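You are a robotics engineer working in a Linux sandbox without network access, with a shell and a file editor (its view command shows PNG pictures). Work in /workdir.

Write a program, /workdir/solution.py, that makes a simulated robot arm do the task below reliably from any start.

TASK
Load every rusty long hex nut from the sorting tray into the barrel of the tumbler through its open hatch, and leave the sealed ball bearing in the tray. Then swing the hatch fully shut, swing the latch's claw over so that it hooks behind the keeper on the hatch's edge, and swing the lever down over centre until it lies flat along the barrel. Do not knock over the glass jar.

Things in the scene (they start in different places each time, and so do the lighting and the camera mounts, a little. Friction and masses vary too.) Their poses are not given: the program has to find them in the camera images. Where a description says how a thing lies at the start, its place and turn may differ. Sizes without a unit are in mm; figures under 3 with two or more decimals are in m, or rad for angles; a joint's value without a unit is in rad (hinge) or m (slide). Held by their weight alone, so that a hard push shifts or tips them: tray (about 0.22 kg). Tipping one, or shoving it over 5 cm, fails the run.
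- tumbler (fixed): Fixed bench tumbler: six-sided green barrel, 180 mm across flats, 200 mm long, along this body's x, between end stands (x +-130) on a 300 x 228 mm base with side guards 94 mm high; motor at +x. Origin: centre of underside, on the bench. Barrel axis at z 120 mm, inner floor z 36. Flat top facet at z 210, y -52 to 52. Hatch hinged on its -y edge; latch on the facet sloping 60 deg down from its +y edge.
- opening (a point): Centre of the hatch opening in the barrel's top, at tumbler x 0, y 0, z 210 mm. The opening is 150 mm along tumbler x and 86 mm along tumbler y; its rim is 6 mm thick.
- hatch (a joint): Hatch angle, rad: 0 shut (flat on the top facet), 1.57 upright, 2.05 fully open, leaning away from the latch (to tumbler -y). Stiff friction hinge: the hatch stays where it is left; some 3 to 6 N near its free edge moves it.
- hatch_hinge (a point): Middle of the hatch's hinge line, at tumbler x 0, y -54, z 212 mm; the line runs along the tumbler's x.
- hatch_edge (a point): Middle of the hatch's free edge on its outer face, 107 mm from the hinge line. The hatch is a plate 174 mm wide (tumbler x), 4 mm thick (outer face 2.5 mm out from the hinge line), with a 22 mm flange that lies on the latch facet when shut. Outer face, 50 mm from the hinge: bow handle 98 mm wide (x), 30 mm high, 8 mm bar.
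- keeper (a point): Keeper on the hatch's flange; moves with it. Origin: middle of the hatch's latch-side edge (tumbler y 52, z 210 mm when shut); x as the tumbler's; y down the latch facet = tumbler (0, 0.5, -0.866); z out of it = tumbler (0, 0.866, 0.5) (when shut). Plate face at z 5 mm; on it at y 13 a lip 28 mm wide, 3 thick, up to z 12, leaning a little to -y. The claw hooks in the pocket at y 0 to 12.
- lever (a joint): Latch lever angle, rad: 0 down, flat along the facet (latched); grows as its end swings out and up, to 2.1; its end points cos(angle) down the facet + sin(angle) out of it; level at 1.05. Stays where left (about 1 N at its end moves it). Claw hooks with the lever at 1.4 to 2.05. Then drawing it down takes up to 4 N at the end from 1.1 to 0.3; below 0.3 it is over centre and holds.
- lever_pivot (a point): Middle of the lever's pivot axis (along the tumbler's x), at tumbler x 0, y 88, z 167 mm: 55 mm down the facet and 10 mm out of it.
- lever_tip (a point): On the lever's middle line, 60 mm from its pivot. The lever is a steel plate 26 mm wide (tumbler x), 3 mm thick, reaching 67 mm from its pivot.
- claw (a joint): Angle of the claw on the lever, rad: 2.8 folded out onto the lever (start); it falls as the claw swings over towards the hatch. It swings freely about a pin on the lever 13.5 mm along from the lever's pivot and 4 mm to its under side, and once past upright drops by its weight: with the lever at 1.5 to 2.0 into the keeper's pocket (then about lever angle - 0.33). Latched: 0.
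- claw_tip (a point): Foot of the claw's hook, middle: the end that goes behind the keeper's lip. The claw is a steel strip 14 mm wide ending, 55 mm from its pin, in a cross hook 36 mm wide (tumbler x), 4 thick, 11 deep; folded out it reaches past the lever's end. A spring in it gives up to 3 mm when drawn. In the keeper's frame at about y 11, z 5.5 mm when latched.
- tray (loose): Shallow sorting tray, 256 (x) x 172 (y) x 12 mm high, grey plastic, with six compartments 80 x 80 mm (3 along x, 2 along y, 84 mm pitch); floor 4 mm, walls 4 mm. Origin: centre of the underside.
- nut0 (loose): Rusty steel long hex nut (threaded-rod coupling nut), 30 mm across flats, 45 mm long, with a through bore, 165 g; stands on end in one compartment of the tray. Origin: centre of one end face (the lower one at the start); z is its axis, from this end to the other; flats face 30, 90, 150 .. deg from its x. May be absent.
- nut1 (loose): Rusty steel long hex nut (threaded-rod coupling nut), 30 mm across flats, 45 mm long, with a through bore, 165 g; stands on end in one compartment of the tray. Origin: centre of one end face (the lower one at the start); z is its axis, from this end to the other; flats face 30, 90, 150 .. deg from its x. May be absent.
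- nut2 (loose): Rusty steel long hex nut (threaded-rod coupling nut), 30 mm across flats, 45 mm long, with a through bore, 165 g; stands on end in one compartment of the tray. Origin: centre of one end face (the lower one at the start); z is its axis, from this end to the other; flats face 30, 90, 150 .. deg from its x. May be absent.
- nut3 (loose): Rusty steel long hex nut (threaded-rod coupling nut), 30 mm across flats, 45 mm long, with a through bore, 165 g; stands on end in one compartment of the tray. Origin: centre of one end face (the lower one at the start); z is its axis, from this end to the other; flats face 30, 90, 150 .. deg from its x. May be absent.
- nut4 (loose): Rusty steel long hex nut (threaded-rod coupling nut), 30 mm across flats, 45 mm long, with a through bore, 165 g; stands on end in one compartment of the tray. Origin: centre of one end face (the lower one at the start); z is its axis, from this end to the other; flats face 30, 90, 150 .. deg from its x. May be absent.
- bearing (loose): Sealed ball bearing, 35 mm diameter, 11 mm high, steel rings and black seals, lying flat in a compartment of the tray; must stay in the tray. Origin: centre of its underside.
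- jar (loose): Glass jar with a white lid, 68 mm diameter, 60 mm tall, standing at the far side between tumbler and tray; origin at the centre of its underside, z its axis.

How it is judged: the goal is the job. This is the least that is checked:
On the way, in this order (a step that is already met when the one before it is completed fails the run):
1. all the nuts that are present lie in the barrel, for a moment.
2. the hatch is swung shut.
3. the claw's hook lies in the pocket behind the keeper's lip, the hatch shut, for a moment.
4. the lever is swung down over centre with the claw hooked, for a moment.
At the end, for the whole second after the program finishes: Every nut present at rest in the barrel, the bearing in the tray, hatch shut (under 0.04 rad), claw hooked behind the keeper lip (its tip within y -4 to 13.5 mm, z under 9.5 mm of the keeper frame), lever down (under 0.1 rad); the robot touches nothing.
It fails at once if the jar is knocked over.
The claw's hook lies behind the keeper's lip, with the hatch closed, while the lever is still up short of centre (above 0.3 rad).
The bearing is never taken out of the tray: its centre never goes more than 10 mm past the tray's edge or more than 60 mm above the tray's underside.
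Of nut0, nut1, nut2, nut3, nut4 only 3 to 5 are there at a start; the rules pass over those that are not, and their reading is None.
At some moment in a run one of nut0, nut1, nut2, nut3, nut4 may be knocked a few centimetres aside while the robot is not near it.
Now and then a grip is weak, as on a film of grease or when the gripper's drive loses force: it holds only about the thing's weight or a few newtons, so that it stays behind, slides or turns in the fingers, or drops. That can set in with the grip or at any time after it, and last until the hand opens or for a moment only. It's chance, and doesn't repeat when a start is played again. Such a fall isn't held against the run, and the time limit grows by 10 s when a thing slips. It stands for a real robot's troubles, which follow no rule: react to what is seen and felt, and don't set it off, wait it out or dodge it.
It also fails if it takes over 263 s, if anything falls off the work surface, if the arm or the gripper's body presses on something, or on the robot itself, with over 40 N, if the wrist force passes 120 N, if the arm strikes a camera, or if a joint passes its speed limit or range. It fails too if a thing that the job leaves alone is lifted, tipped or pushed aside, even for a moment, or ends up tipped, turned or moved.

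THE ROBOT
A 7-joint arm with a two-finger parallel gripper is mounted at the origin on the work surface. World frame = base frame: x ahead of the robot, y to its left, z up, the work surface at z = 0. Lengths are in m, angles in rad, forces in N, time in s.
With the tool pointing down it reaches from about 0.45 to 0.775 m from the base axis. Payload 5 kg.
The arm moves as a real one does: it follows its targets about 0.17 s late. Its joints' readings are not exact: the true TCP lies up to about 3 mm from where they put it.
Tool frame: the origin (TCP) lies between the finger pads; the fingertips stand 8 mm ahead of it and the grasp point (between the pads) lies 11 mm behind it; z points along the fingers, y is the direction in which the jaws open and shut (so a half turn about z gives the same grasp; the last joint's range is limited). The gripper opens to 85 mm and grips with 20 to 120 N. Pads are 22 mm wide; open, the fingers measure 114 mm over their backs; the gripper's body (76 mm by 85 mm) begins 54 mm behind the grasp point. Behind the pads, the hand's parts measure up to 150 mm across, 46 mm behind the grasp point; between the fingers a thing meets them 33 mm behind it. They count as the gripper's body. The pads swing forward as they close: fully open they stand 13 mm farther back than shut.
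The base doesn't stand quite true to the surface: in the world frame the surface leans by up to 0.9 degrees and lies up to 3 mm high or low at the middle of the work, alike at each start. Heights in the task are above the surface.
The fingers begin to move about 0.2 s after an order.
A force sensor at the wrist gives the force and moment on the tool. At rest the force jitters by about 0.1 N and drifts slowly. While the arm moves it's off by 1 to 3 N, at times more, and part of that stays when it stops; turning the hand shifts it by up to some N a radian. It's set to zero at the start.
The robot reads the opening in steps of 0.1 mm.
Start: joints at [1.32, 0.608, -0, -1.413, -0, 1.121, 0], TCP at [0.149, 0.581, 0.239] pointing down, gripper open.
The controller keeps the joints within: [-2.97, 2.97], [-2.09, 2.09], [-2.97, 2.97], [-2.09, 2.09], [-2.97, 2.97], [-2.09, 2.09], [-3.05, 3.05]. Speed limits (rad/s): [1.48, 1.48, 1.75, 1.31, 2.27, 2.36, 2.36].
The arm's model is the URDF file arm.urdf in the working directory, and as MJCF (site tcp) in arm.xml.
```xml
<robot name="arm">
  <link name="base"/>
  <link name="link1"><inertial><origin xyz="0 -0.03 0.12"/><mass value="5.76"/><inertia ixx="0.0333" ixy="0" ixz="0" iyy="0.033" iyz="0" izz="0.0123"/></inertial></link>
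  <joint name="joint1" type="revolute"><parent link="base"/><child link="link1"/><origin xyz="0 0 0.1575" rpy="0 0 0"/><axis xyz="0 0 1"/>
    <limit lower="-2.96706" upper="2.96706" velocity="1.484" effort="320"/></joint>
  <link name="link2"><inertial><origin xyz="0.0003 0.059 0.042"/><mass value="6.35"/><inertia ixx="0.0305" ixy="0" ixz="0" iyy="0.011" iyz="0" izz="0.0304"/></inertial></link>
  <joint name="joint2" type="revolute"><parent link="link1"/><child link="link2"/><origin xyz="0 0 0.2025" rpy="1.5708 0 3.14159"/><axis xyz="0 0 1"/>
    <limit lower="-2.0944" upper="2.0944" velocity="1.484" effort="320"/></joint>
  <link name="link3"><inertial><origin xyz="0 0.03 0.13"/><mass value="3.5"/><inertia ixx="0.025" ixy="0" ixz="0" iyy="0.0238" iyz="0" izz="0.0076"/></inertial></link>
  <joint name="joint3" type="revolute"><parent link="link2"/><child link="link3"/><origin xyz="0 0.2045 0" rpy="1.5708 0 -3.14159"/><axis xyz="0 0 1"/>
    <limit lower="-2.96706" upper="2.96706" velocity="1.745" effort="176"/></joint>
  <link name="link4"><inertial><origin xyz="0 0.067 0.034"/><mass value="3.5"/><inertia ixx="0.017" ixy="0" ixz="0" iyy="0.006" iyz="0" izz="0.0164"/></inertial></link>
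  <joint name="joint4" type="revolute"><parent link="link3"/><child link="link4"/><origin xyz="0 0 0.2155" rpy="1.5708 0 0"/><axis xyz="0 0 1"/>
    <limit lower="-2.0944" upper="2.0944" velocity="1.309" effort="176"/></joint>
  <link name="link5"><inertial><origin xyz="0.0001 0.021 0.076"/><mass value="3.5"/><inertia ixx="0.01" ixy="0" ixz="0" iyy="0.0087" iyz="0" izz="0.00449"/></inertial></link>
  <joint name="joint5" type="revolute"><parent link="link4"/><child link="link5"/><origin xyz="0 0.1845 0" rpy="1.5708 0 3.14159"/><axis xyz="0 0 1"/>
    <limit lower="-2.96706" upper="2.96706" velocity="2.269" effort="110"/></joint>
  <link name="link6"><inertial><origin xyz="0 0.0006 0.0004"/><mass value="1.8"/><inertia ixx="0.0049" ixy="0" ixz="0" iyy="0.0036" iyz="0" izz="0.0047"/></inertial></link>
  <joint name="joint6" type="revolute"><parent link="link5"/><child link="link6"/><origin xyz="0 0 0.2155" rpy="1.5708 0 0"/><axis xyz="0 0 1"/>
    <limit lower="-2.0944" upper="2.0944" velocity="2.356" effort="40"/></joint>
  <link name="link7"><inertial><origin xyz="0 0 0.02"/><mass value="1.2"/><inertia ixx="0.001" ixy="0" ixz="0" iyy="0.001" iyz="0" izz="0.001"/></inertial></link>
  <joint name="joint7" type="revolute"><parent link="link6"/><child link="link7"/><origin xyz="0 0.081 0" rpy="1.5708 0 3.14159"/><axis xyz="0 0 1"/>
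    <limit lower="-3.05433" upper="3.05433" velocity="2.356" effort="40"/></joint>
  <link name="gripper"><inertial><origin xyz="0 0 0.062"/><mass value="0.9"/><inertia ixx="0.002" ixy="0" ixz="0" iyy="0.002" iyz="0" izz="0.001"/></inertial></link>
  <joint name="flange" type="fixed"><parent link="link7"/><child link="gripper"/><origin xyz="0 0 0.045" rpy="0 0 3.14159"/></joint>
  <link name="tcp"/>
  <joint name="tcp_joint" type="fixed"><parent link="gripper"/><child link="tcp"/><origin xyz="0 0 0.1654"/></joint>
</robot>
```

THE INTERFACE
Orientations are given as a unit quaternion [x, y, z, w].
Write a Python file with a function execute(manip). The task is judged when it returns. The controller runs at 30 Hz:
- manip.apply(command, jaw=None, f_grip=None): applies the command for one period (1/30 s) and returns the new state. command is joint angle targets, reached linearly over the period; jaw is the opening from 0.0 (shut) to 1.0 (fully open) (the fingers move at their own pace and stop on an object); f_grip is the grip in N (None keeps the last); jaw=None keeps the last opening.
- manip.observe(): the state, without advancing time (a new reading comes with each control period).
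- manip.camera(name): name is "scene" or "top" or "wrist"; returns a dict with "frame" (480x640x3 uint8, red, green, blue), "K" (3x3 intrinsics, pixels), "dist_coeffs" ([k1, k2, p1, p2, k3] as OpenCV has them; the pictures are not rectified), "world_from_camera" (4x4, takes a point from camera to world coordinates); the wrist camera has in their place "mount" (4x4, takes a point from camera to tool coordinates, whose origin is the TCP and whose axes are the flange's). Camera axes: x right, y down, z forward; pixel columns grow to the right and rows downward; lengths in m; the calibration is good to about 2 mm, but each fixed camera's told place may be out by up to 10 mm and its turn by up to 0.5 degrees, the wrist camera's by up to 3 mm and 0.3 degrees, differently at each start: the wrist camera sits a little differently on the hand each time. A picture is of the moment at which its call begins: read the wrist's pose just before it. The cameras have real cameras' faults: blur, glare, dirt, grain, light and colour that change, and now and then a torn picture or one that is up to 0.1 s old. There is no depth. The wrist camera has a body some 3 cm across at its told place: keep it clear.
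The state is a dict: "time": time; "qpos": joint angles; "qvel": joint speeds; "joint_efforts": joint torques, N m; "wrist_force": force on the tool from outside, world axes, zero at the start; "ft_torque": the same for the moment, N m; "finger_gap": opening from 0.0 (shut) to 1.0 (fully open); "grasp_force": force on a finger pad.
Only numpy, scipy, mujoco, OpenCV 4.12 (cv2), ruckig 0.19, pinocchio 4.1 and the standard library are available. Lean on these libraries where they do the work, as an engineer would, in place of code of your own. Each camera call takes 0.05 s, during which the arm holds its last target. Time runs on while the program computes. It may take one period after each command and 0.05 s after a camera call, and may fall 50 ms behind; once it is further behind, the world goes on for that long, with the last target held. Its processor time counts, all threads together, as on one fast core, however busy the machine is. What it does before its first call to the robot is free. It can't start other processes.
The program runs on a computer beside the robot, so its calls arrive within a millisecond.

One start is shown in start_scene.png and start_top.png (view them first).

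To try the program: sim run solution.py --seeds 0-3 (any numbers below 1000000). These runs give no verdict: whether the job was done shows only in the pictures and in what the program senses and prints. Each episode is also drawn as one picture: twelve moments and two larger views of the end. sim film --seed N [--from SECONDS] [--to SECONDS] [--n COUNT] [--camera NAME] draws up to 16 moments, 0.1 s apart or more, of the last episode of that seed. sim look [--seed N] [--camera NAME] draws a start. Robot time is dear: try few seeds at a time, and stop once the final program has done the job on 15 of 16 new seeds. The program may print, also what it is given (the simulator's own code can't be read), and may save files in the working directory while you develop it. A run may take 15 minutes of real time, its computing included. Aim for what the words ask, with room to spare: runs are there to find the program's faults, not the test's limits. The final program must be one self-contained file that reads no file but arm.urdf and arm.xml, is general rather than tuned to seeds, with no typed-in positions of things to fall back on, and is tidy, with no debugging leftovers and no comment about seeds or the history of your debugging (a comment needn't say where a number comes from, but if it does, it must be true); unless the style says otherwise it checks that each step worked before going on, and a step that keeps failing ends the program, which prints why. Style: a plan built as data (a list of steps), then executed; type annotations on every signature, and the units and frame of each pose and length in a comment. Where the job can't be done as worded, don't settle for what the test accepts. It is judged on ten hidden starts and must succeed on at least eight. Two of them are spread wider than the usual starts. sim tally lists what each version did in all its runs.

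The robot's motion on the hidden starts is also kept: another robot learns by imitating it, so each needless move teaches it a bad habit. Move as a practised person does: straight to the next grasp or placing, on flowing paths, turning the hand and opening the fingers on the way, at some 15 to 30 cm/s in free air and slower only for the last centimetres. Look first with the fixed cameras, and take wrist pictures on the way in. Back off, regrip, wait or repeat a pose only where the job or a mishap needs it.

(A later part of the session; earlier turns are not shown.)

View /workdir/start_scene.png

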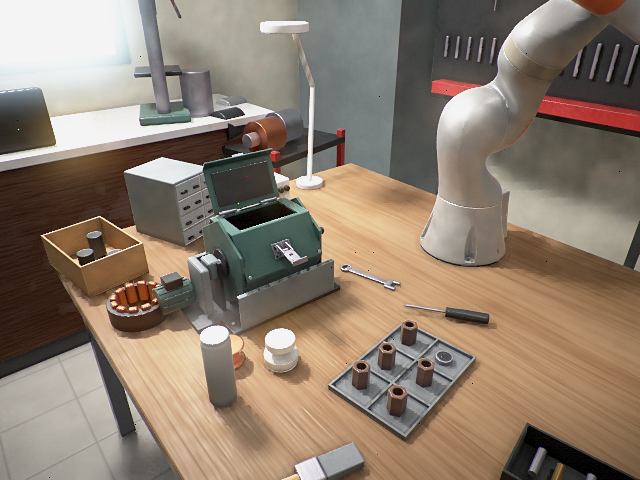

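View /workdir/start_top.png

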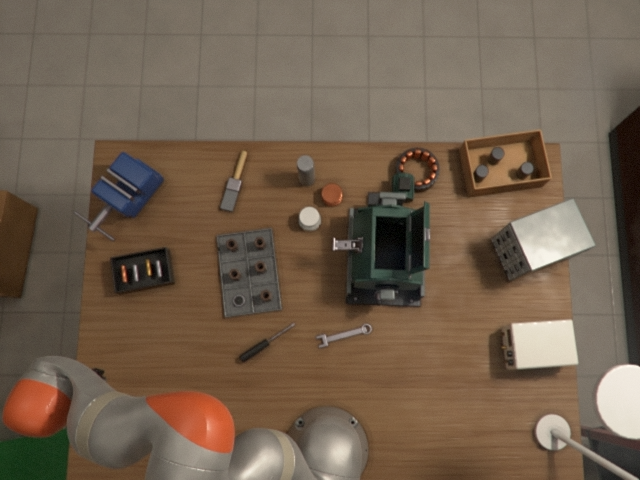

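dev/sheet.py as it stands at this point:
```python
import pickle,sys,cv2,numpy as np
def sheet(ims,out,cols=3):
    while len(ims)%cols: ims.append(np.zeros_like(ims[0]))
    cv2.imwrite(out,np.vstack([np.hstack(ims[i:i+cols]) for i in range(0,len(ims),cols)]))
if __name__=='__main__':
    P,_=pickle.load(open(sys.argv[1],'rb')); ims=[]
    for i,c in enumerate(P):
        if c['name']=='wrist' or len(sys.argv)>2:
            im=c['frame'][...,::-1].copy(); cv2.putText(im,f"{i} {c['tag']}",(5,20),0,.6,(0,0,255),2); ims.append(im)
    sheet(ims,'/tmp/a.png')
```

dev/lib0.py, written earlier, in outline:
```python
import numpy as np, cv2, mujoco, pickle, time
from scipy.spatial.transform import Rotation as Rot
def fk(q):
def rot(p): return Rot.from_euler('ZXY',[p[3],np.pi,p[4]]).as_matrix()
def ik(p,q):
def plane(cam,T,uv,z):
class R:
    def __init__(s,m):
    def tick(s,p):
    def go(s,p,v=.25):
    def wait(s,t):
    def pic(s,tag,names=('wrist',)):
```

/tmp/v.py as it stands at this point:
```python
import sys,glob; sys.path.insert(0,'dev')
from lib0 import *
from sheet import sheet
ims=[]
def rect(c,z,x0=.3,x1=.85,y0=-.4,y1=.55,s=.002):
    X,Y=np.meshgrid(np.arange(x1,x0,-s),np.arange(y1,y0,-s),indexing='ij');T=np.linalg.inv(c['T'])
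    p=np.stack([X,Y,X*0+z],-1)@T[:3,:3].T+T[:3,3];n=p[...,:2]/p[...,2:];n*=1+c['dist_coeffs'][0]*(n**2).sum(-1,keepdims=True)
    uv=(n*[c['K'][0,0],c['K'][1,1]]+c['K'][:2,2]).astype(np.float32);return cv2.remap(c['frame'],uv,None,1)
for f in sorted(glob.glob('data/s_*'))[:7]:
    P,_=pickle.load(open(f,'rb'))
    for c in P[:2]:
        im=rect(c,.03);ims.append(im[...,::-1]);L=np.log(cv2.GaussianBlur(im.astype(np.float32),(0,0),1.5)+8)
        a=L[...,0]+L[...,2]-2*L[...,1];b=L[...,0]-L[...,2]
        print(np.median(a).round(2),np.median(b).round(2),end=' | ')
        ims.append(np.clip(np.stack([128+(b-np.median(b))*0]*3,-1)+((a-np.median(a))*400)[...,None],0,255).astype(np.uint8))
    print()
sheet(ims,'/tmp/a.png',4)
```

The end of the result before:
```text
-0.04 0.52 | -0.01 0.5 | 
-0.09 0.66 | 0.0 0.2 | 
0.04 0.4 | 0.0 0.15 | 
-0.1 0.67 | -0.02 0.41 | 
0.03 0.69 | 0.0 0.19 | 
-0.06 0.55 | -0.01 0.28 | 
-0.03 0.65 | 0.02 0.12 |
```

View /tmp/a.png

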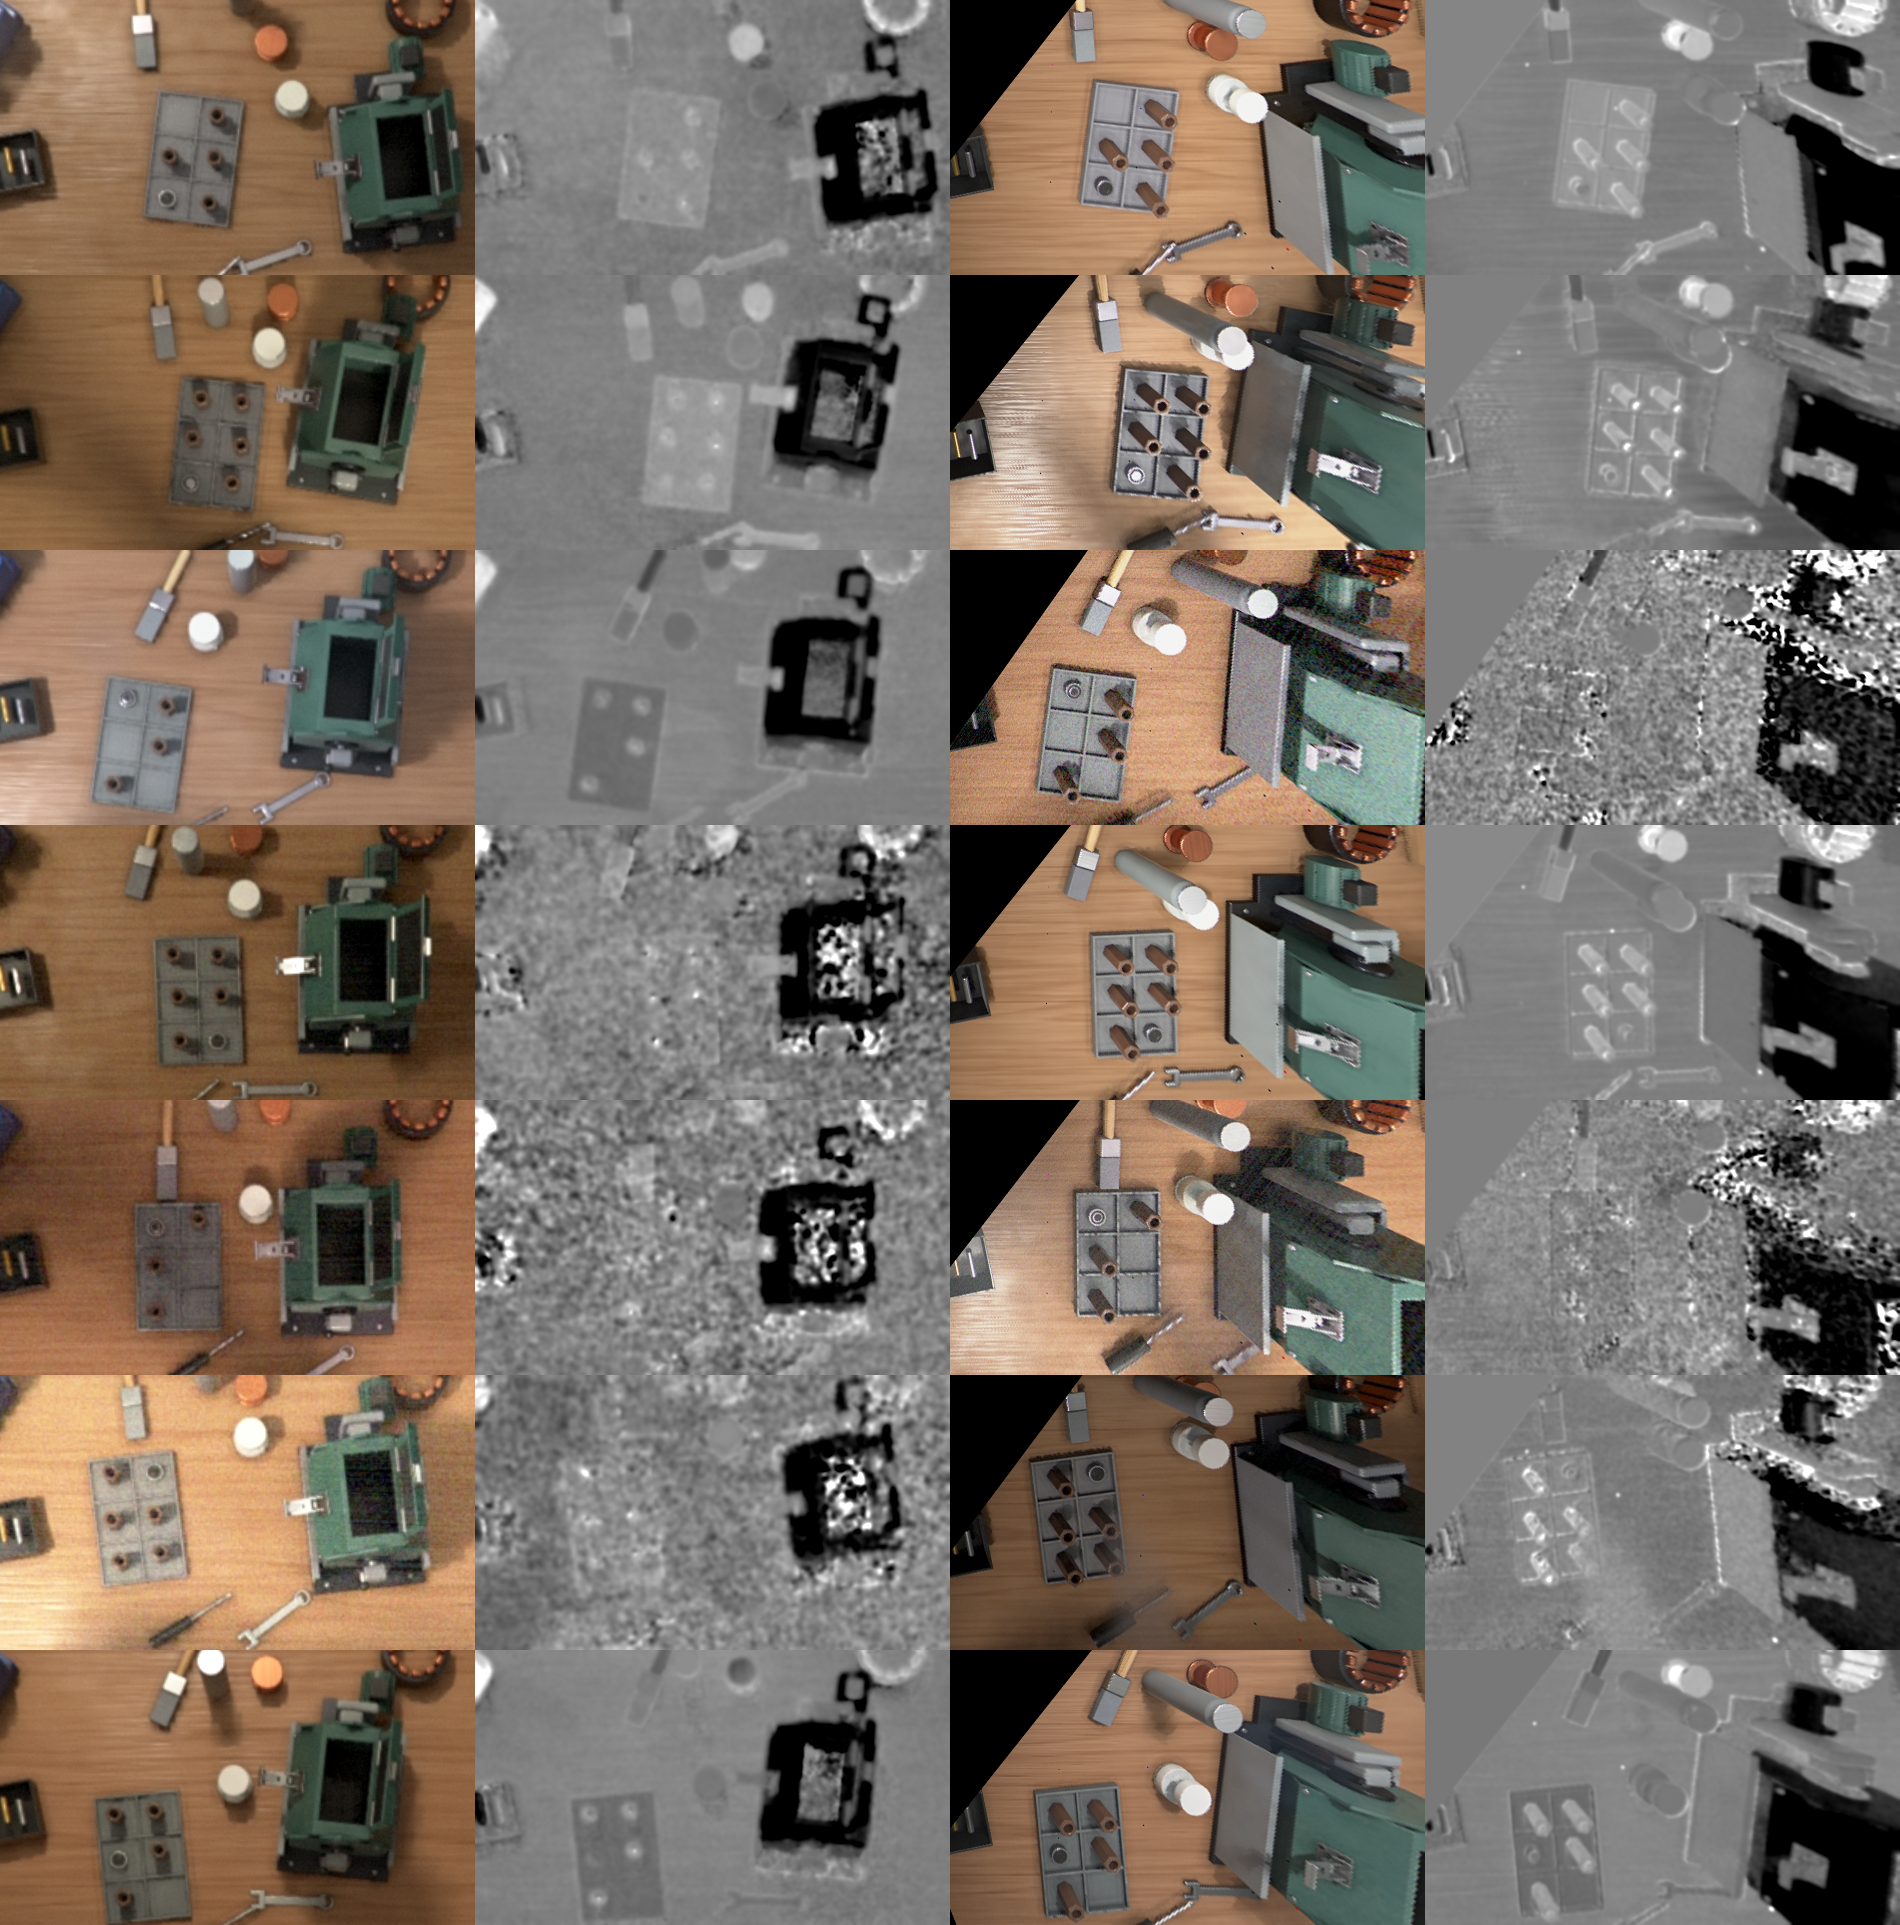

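```bash
cd /workdir; sed -i 's/((a-np.median(a))\*400)/((b-.45)*250)/; s/\[:7\]/[7:]/' /tmp/v.py; python /tmp/v.py; python - <<'E'
import sys,glob,pickle,cv2; sys.path.insert(0,'dev')
from sheet import sheet
sheet([cv2.resize(pickle.load(open(f,'rb'))[0][2]['frame'][...,::-1],None,fx=.75,fy=.75,interpolation=0) for f in sorted(glob.glob('data/s_*'))],'/tmp/b.png',4)
E
```

View /tmp/a.png

View /tmp/b.png

```text
-0.07 0.69 | -0.02 0.2 | 
0.05 0.63 | -0.01 0.28 | 
-0.02 0.71 | -0.03 0.22 | 
-0.07 0.44 | -0.01 0.28 | 
-0.05 0.57 | -0.04 0.13 | 
-0.06 0.58 | -0.01 0.33 | 
-0.09 0.67 | -0.04 0.19 |
```

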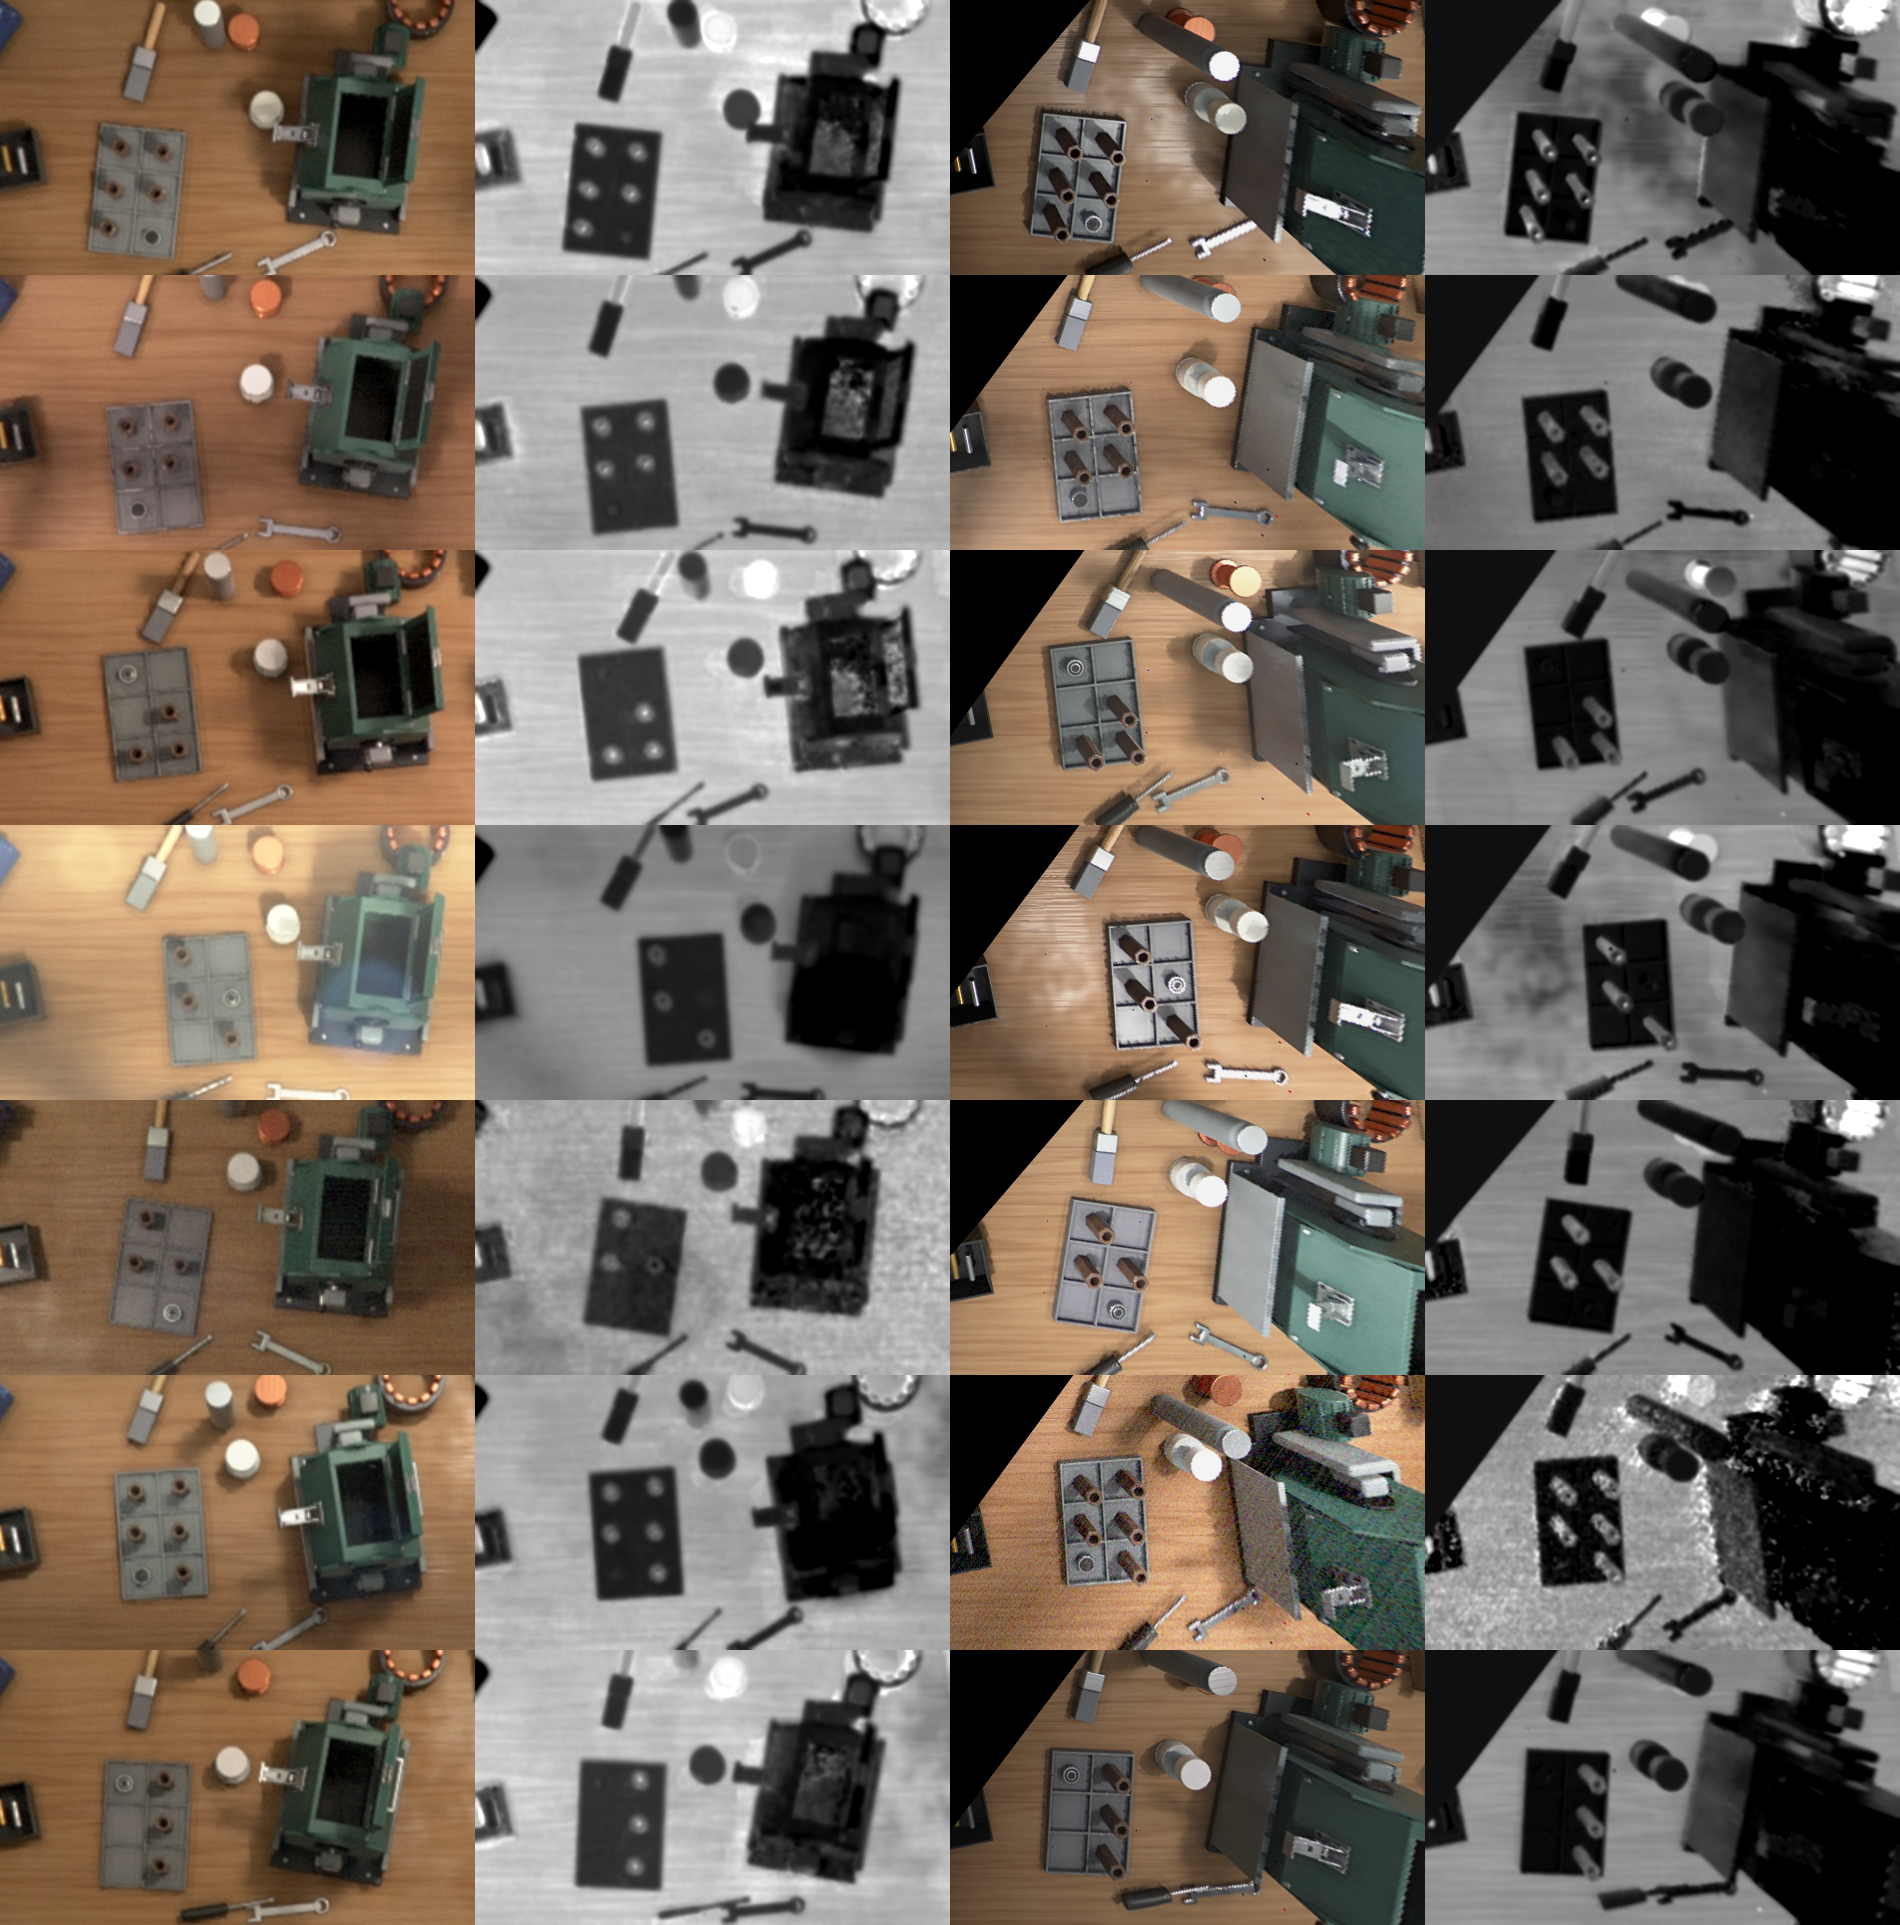

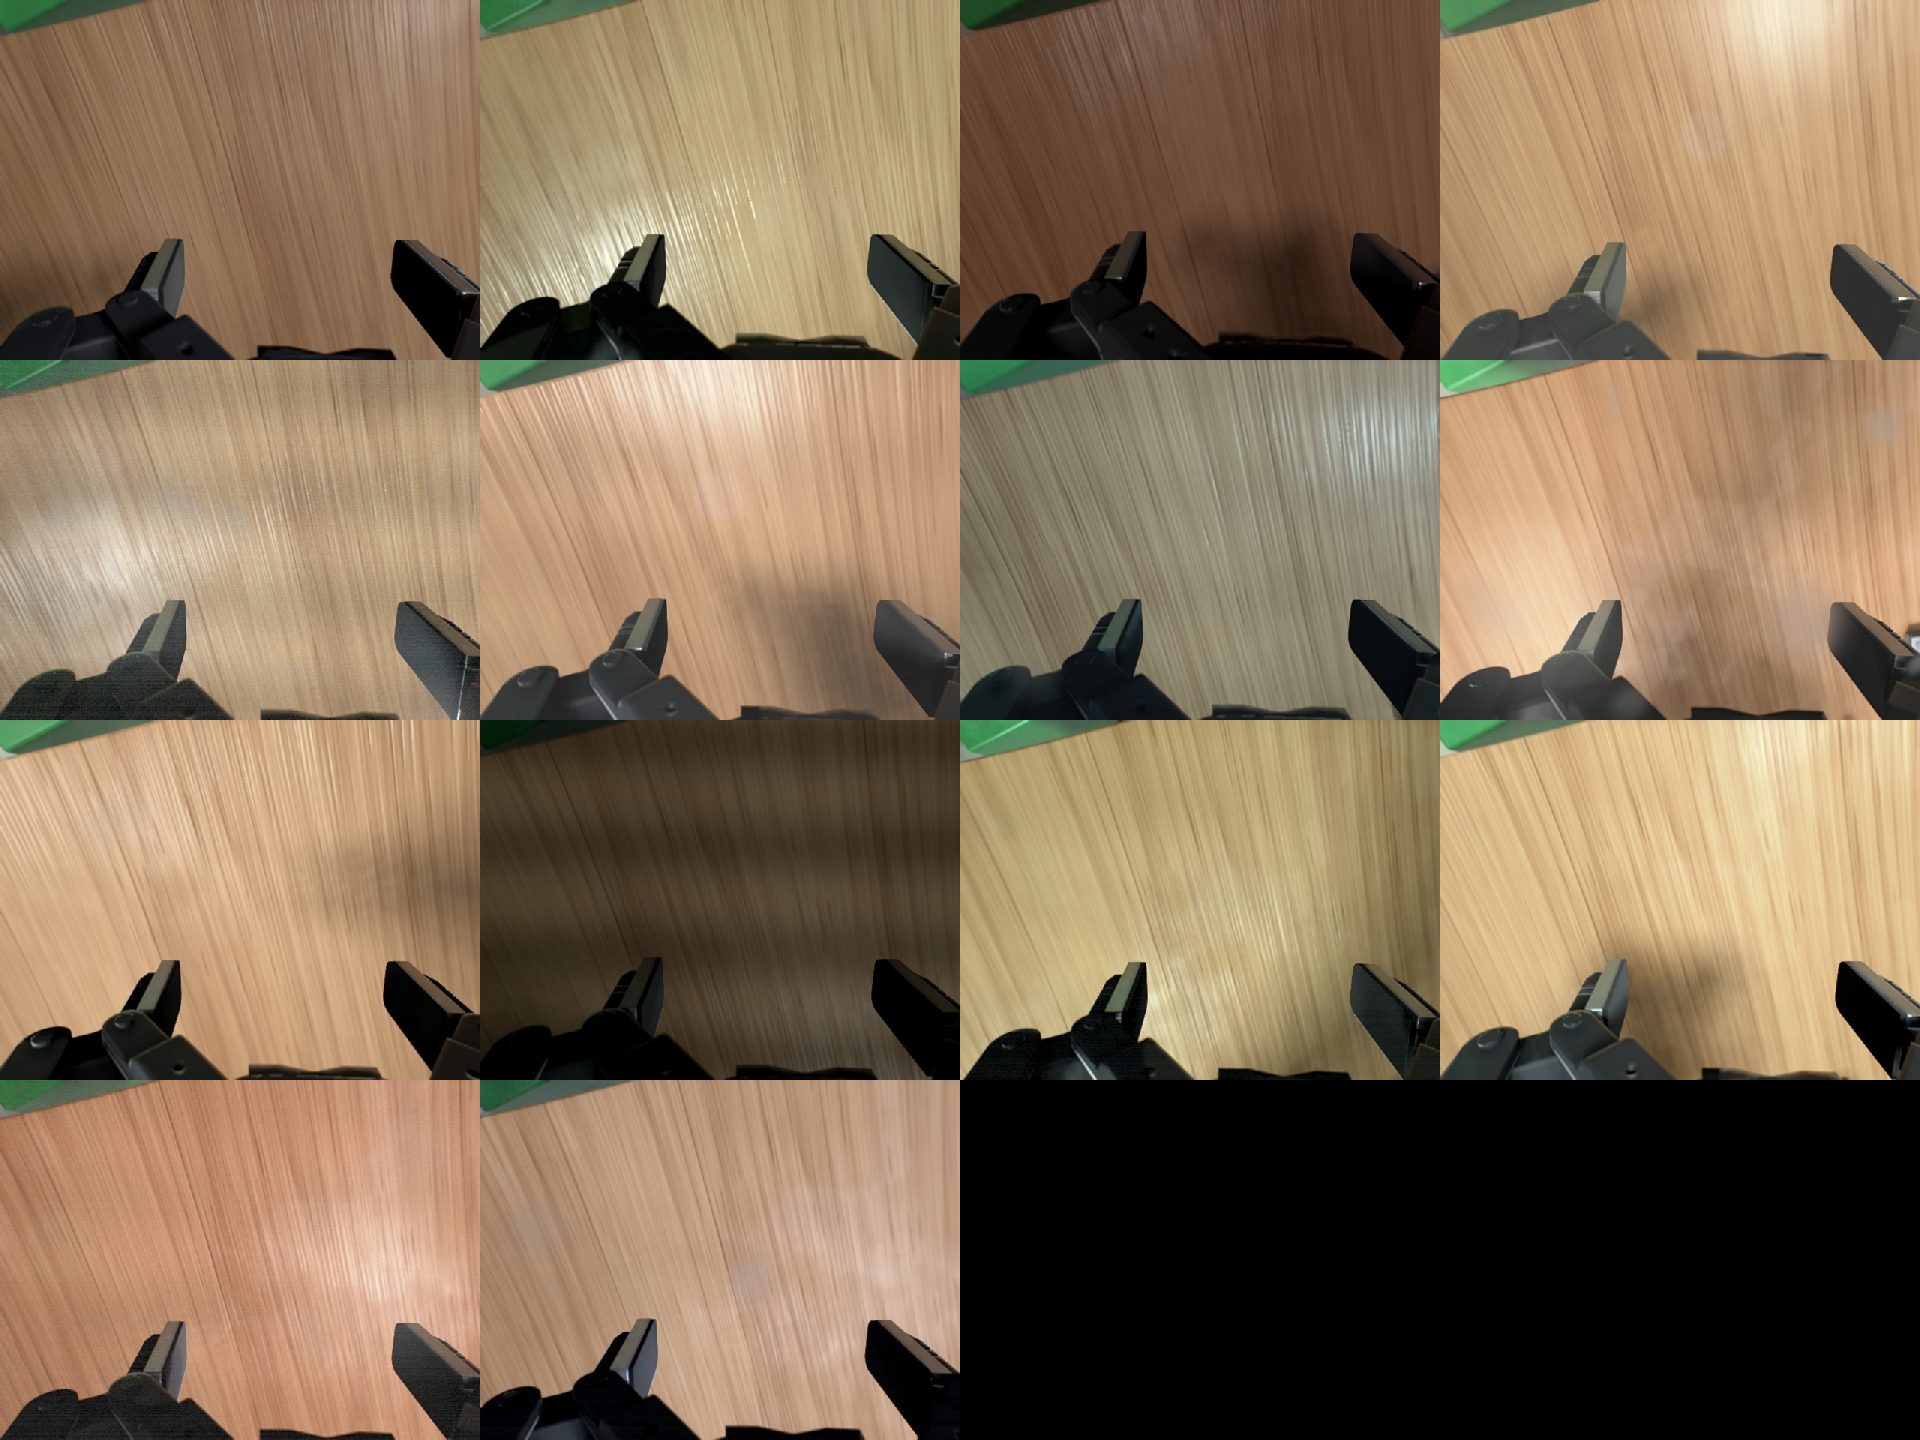

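```bash
cd /workdir; cat > /tmp/v.py <<'E'
import sys,glob; sys.path.insert(0,'dev')
from lib0 import *
from sheet import sheet
P,L=pickle.load(open('data/p1.pkl','rb'))
ims=[]
def pr(c,X,T): 
    Ti=np.linalg.inv(T);return cv2.projectPoints(np.array(X,float)@Ti[:3,:3].T+Ti[:3,3],np.zeros(3),np.zeros(3),c['K'],c['dist_coeffs'])[0].reshape(-1,2)
Q=[pickle.load(open(f,'rb'))[0][2] for f in sorted(glob.glob('data/s_*'))]
for c,tip in ((P[2],-.005),(P[5],.004),(Q[0],-.005),(Q[3],-.005)):
    im=cv2.resize(c['frame'][280:430,170:630,::-1],None,fx=4,fy=4,interpolation=cv2.INTER_CUBIC);g=c['st']['finger_gap']*.0425
    for s in(-1,1):
        uv=pr(c,[[.011,s*(g+.007),tip],[.011,s*g,tip],[-.011,s*g,tip],[-.011,s*g,tip-.037],[.011,s*g,tip-.037],[.011,s*g,tip]],c['mount'])
        cv2.polylines(im,[((uv-[170,280]+.5)*4).astype(np.int32)],False,(0,0,255))
    ims.append(im)
sheet(ims,'/tmp/a.png',1)
ims=[cv2.resize(P[4]['frame'][40:360,80:640,::-1],None,fx=3,fy=3,interpolation=cv2.INTER_CUBIC)]
sheet(ims,'/tmp/b.png',1)
E
python /tmp/v.py
```

View /tmp/a.png

View /tmp/b.png

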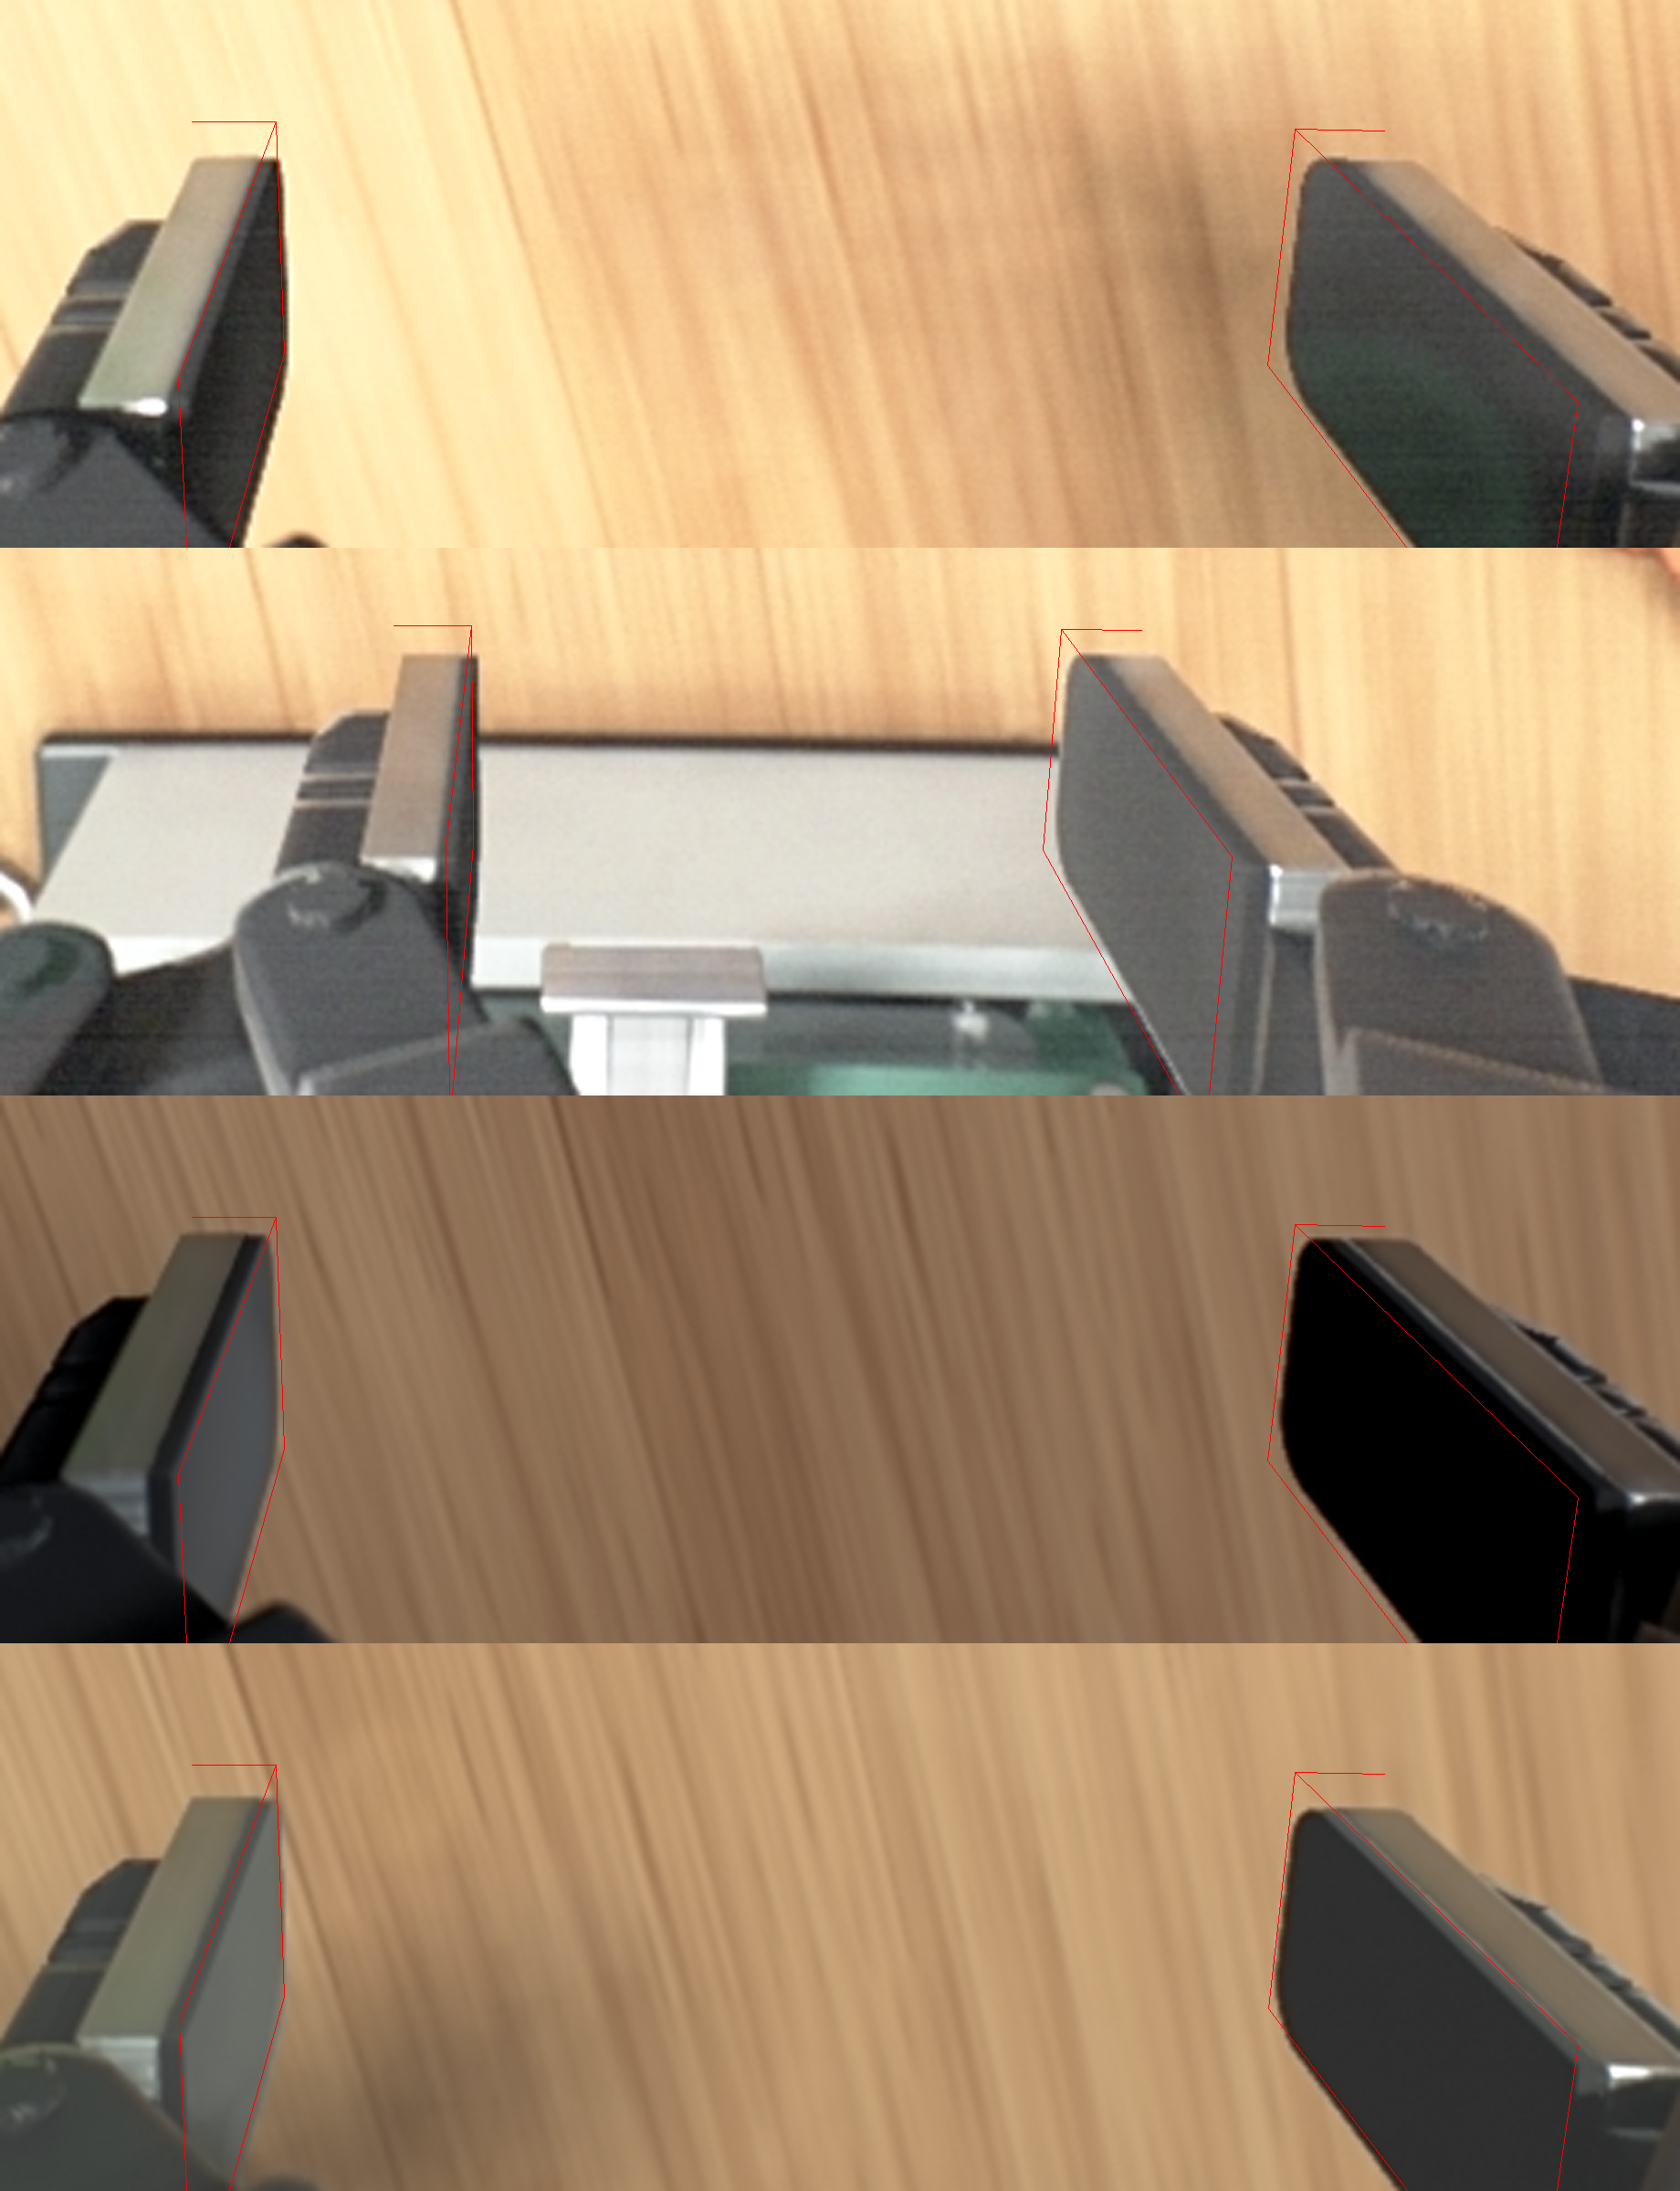

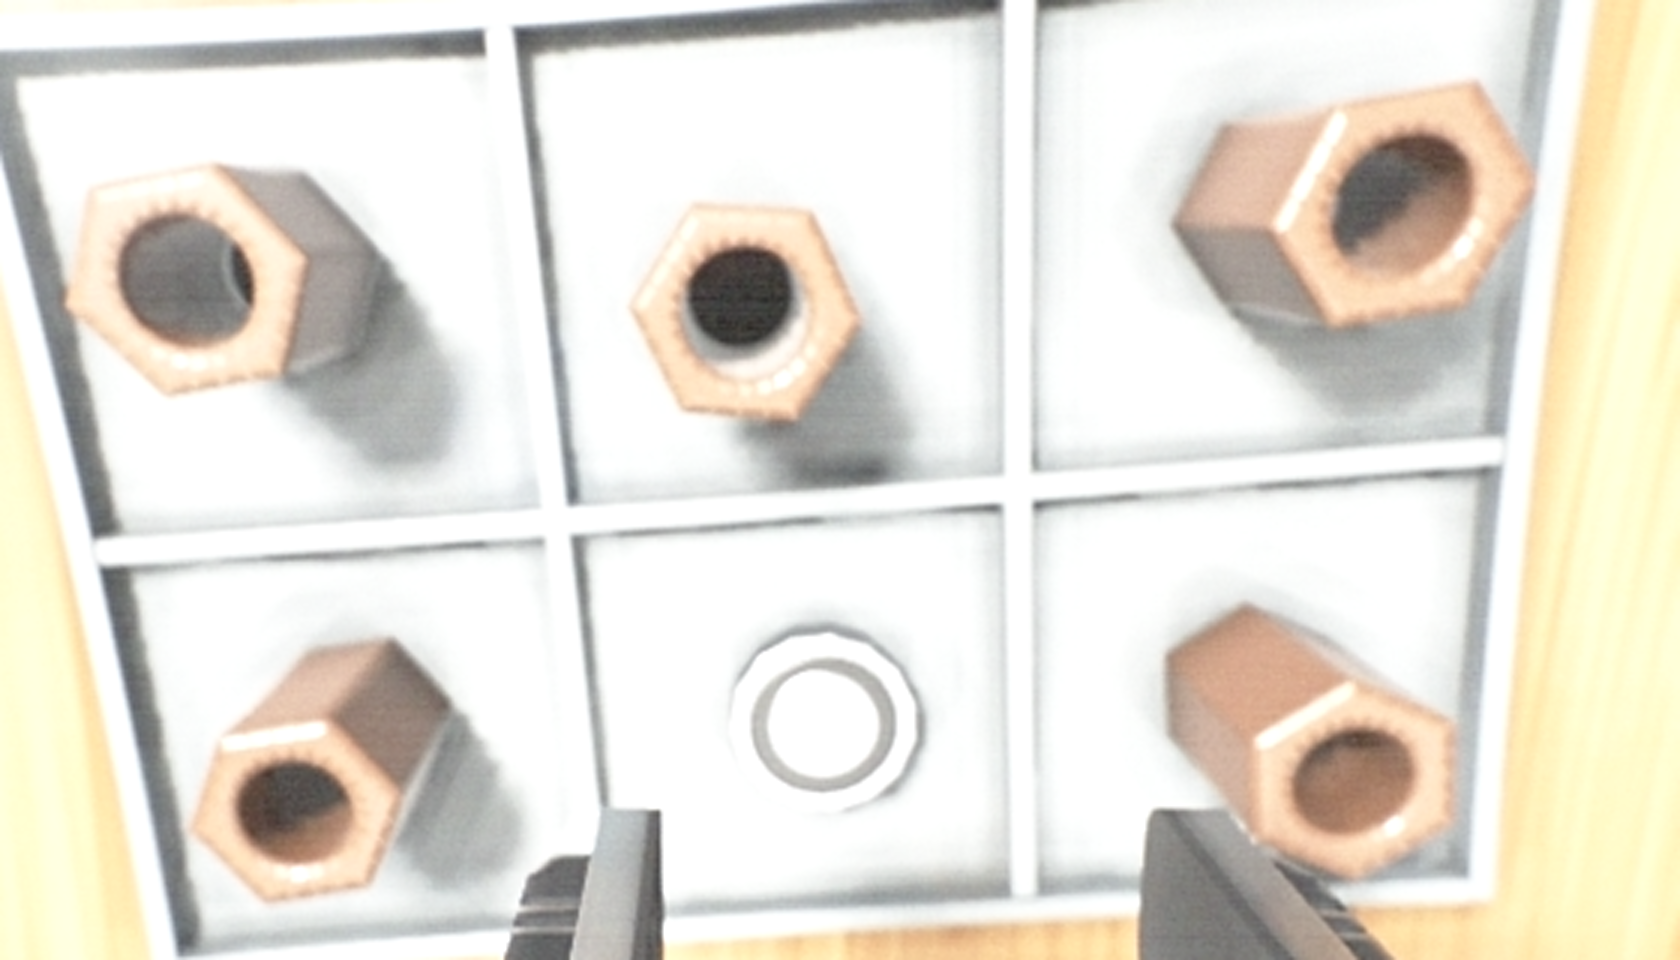

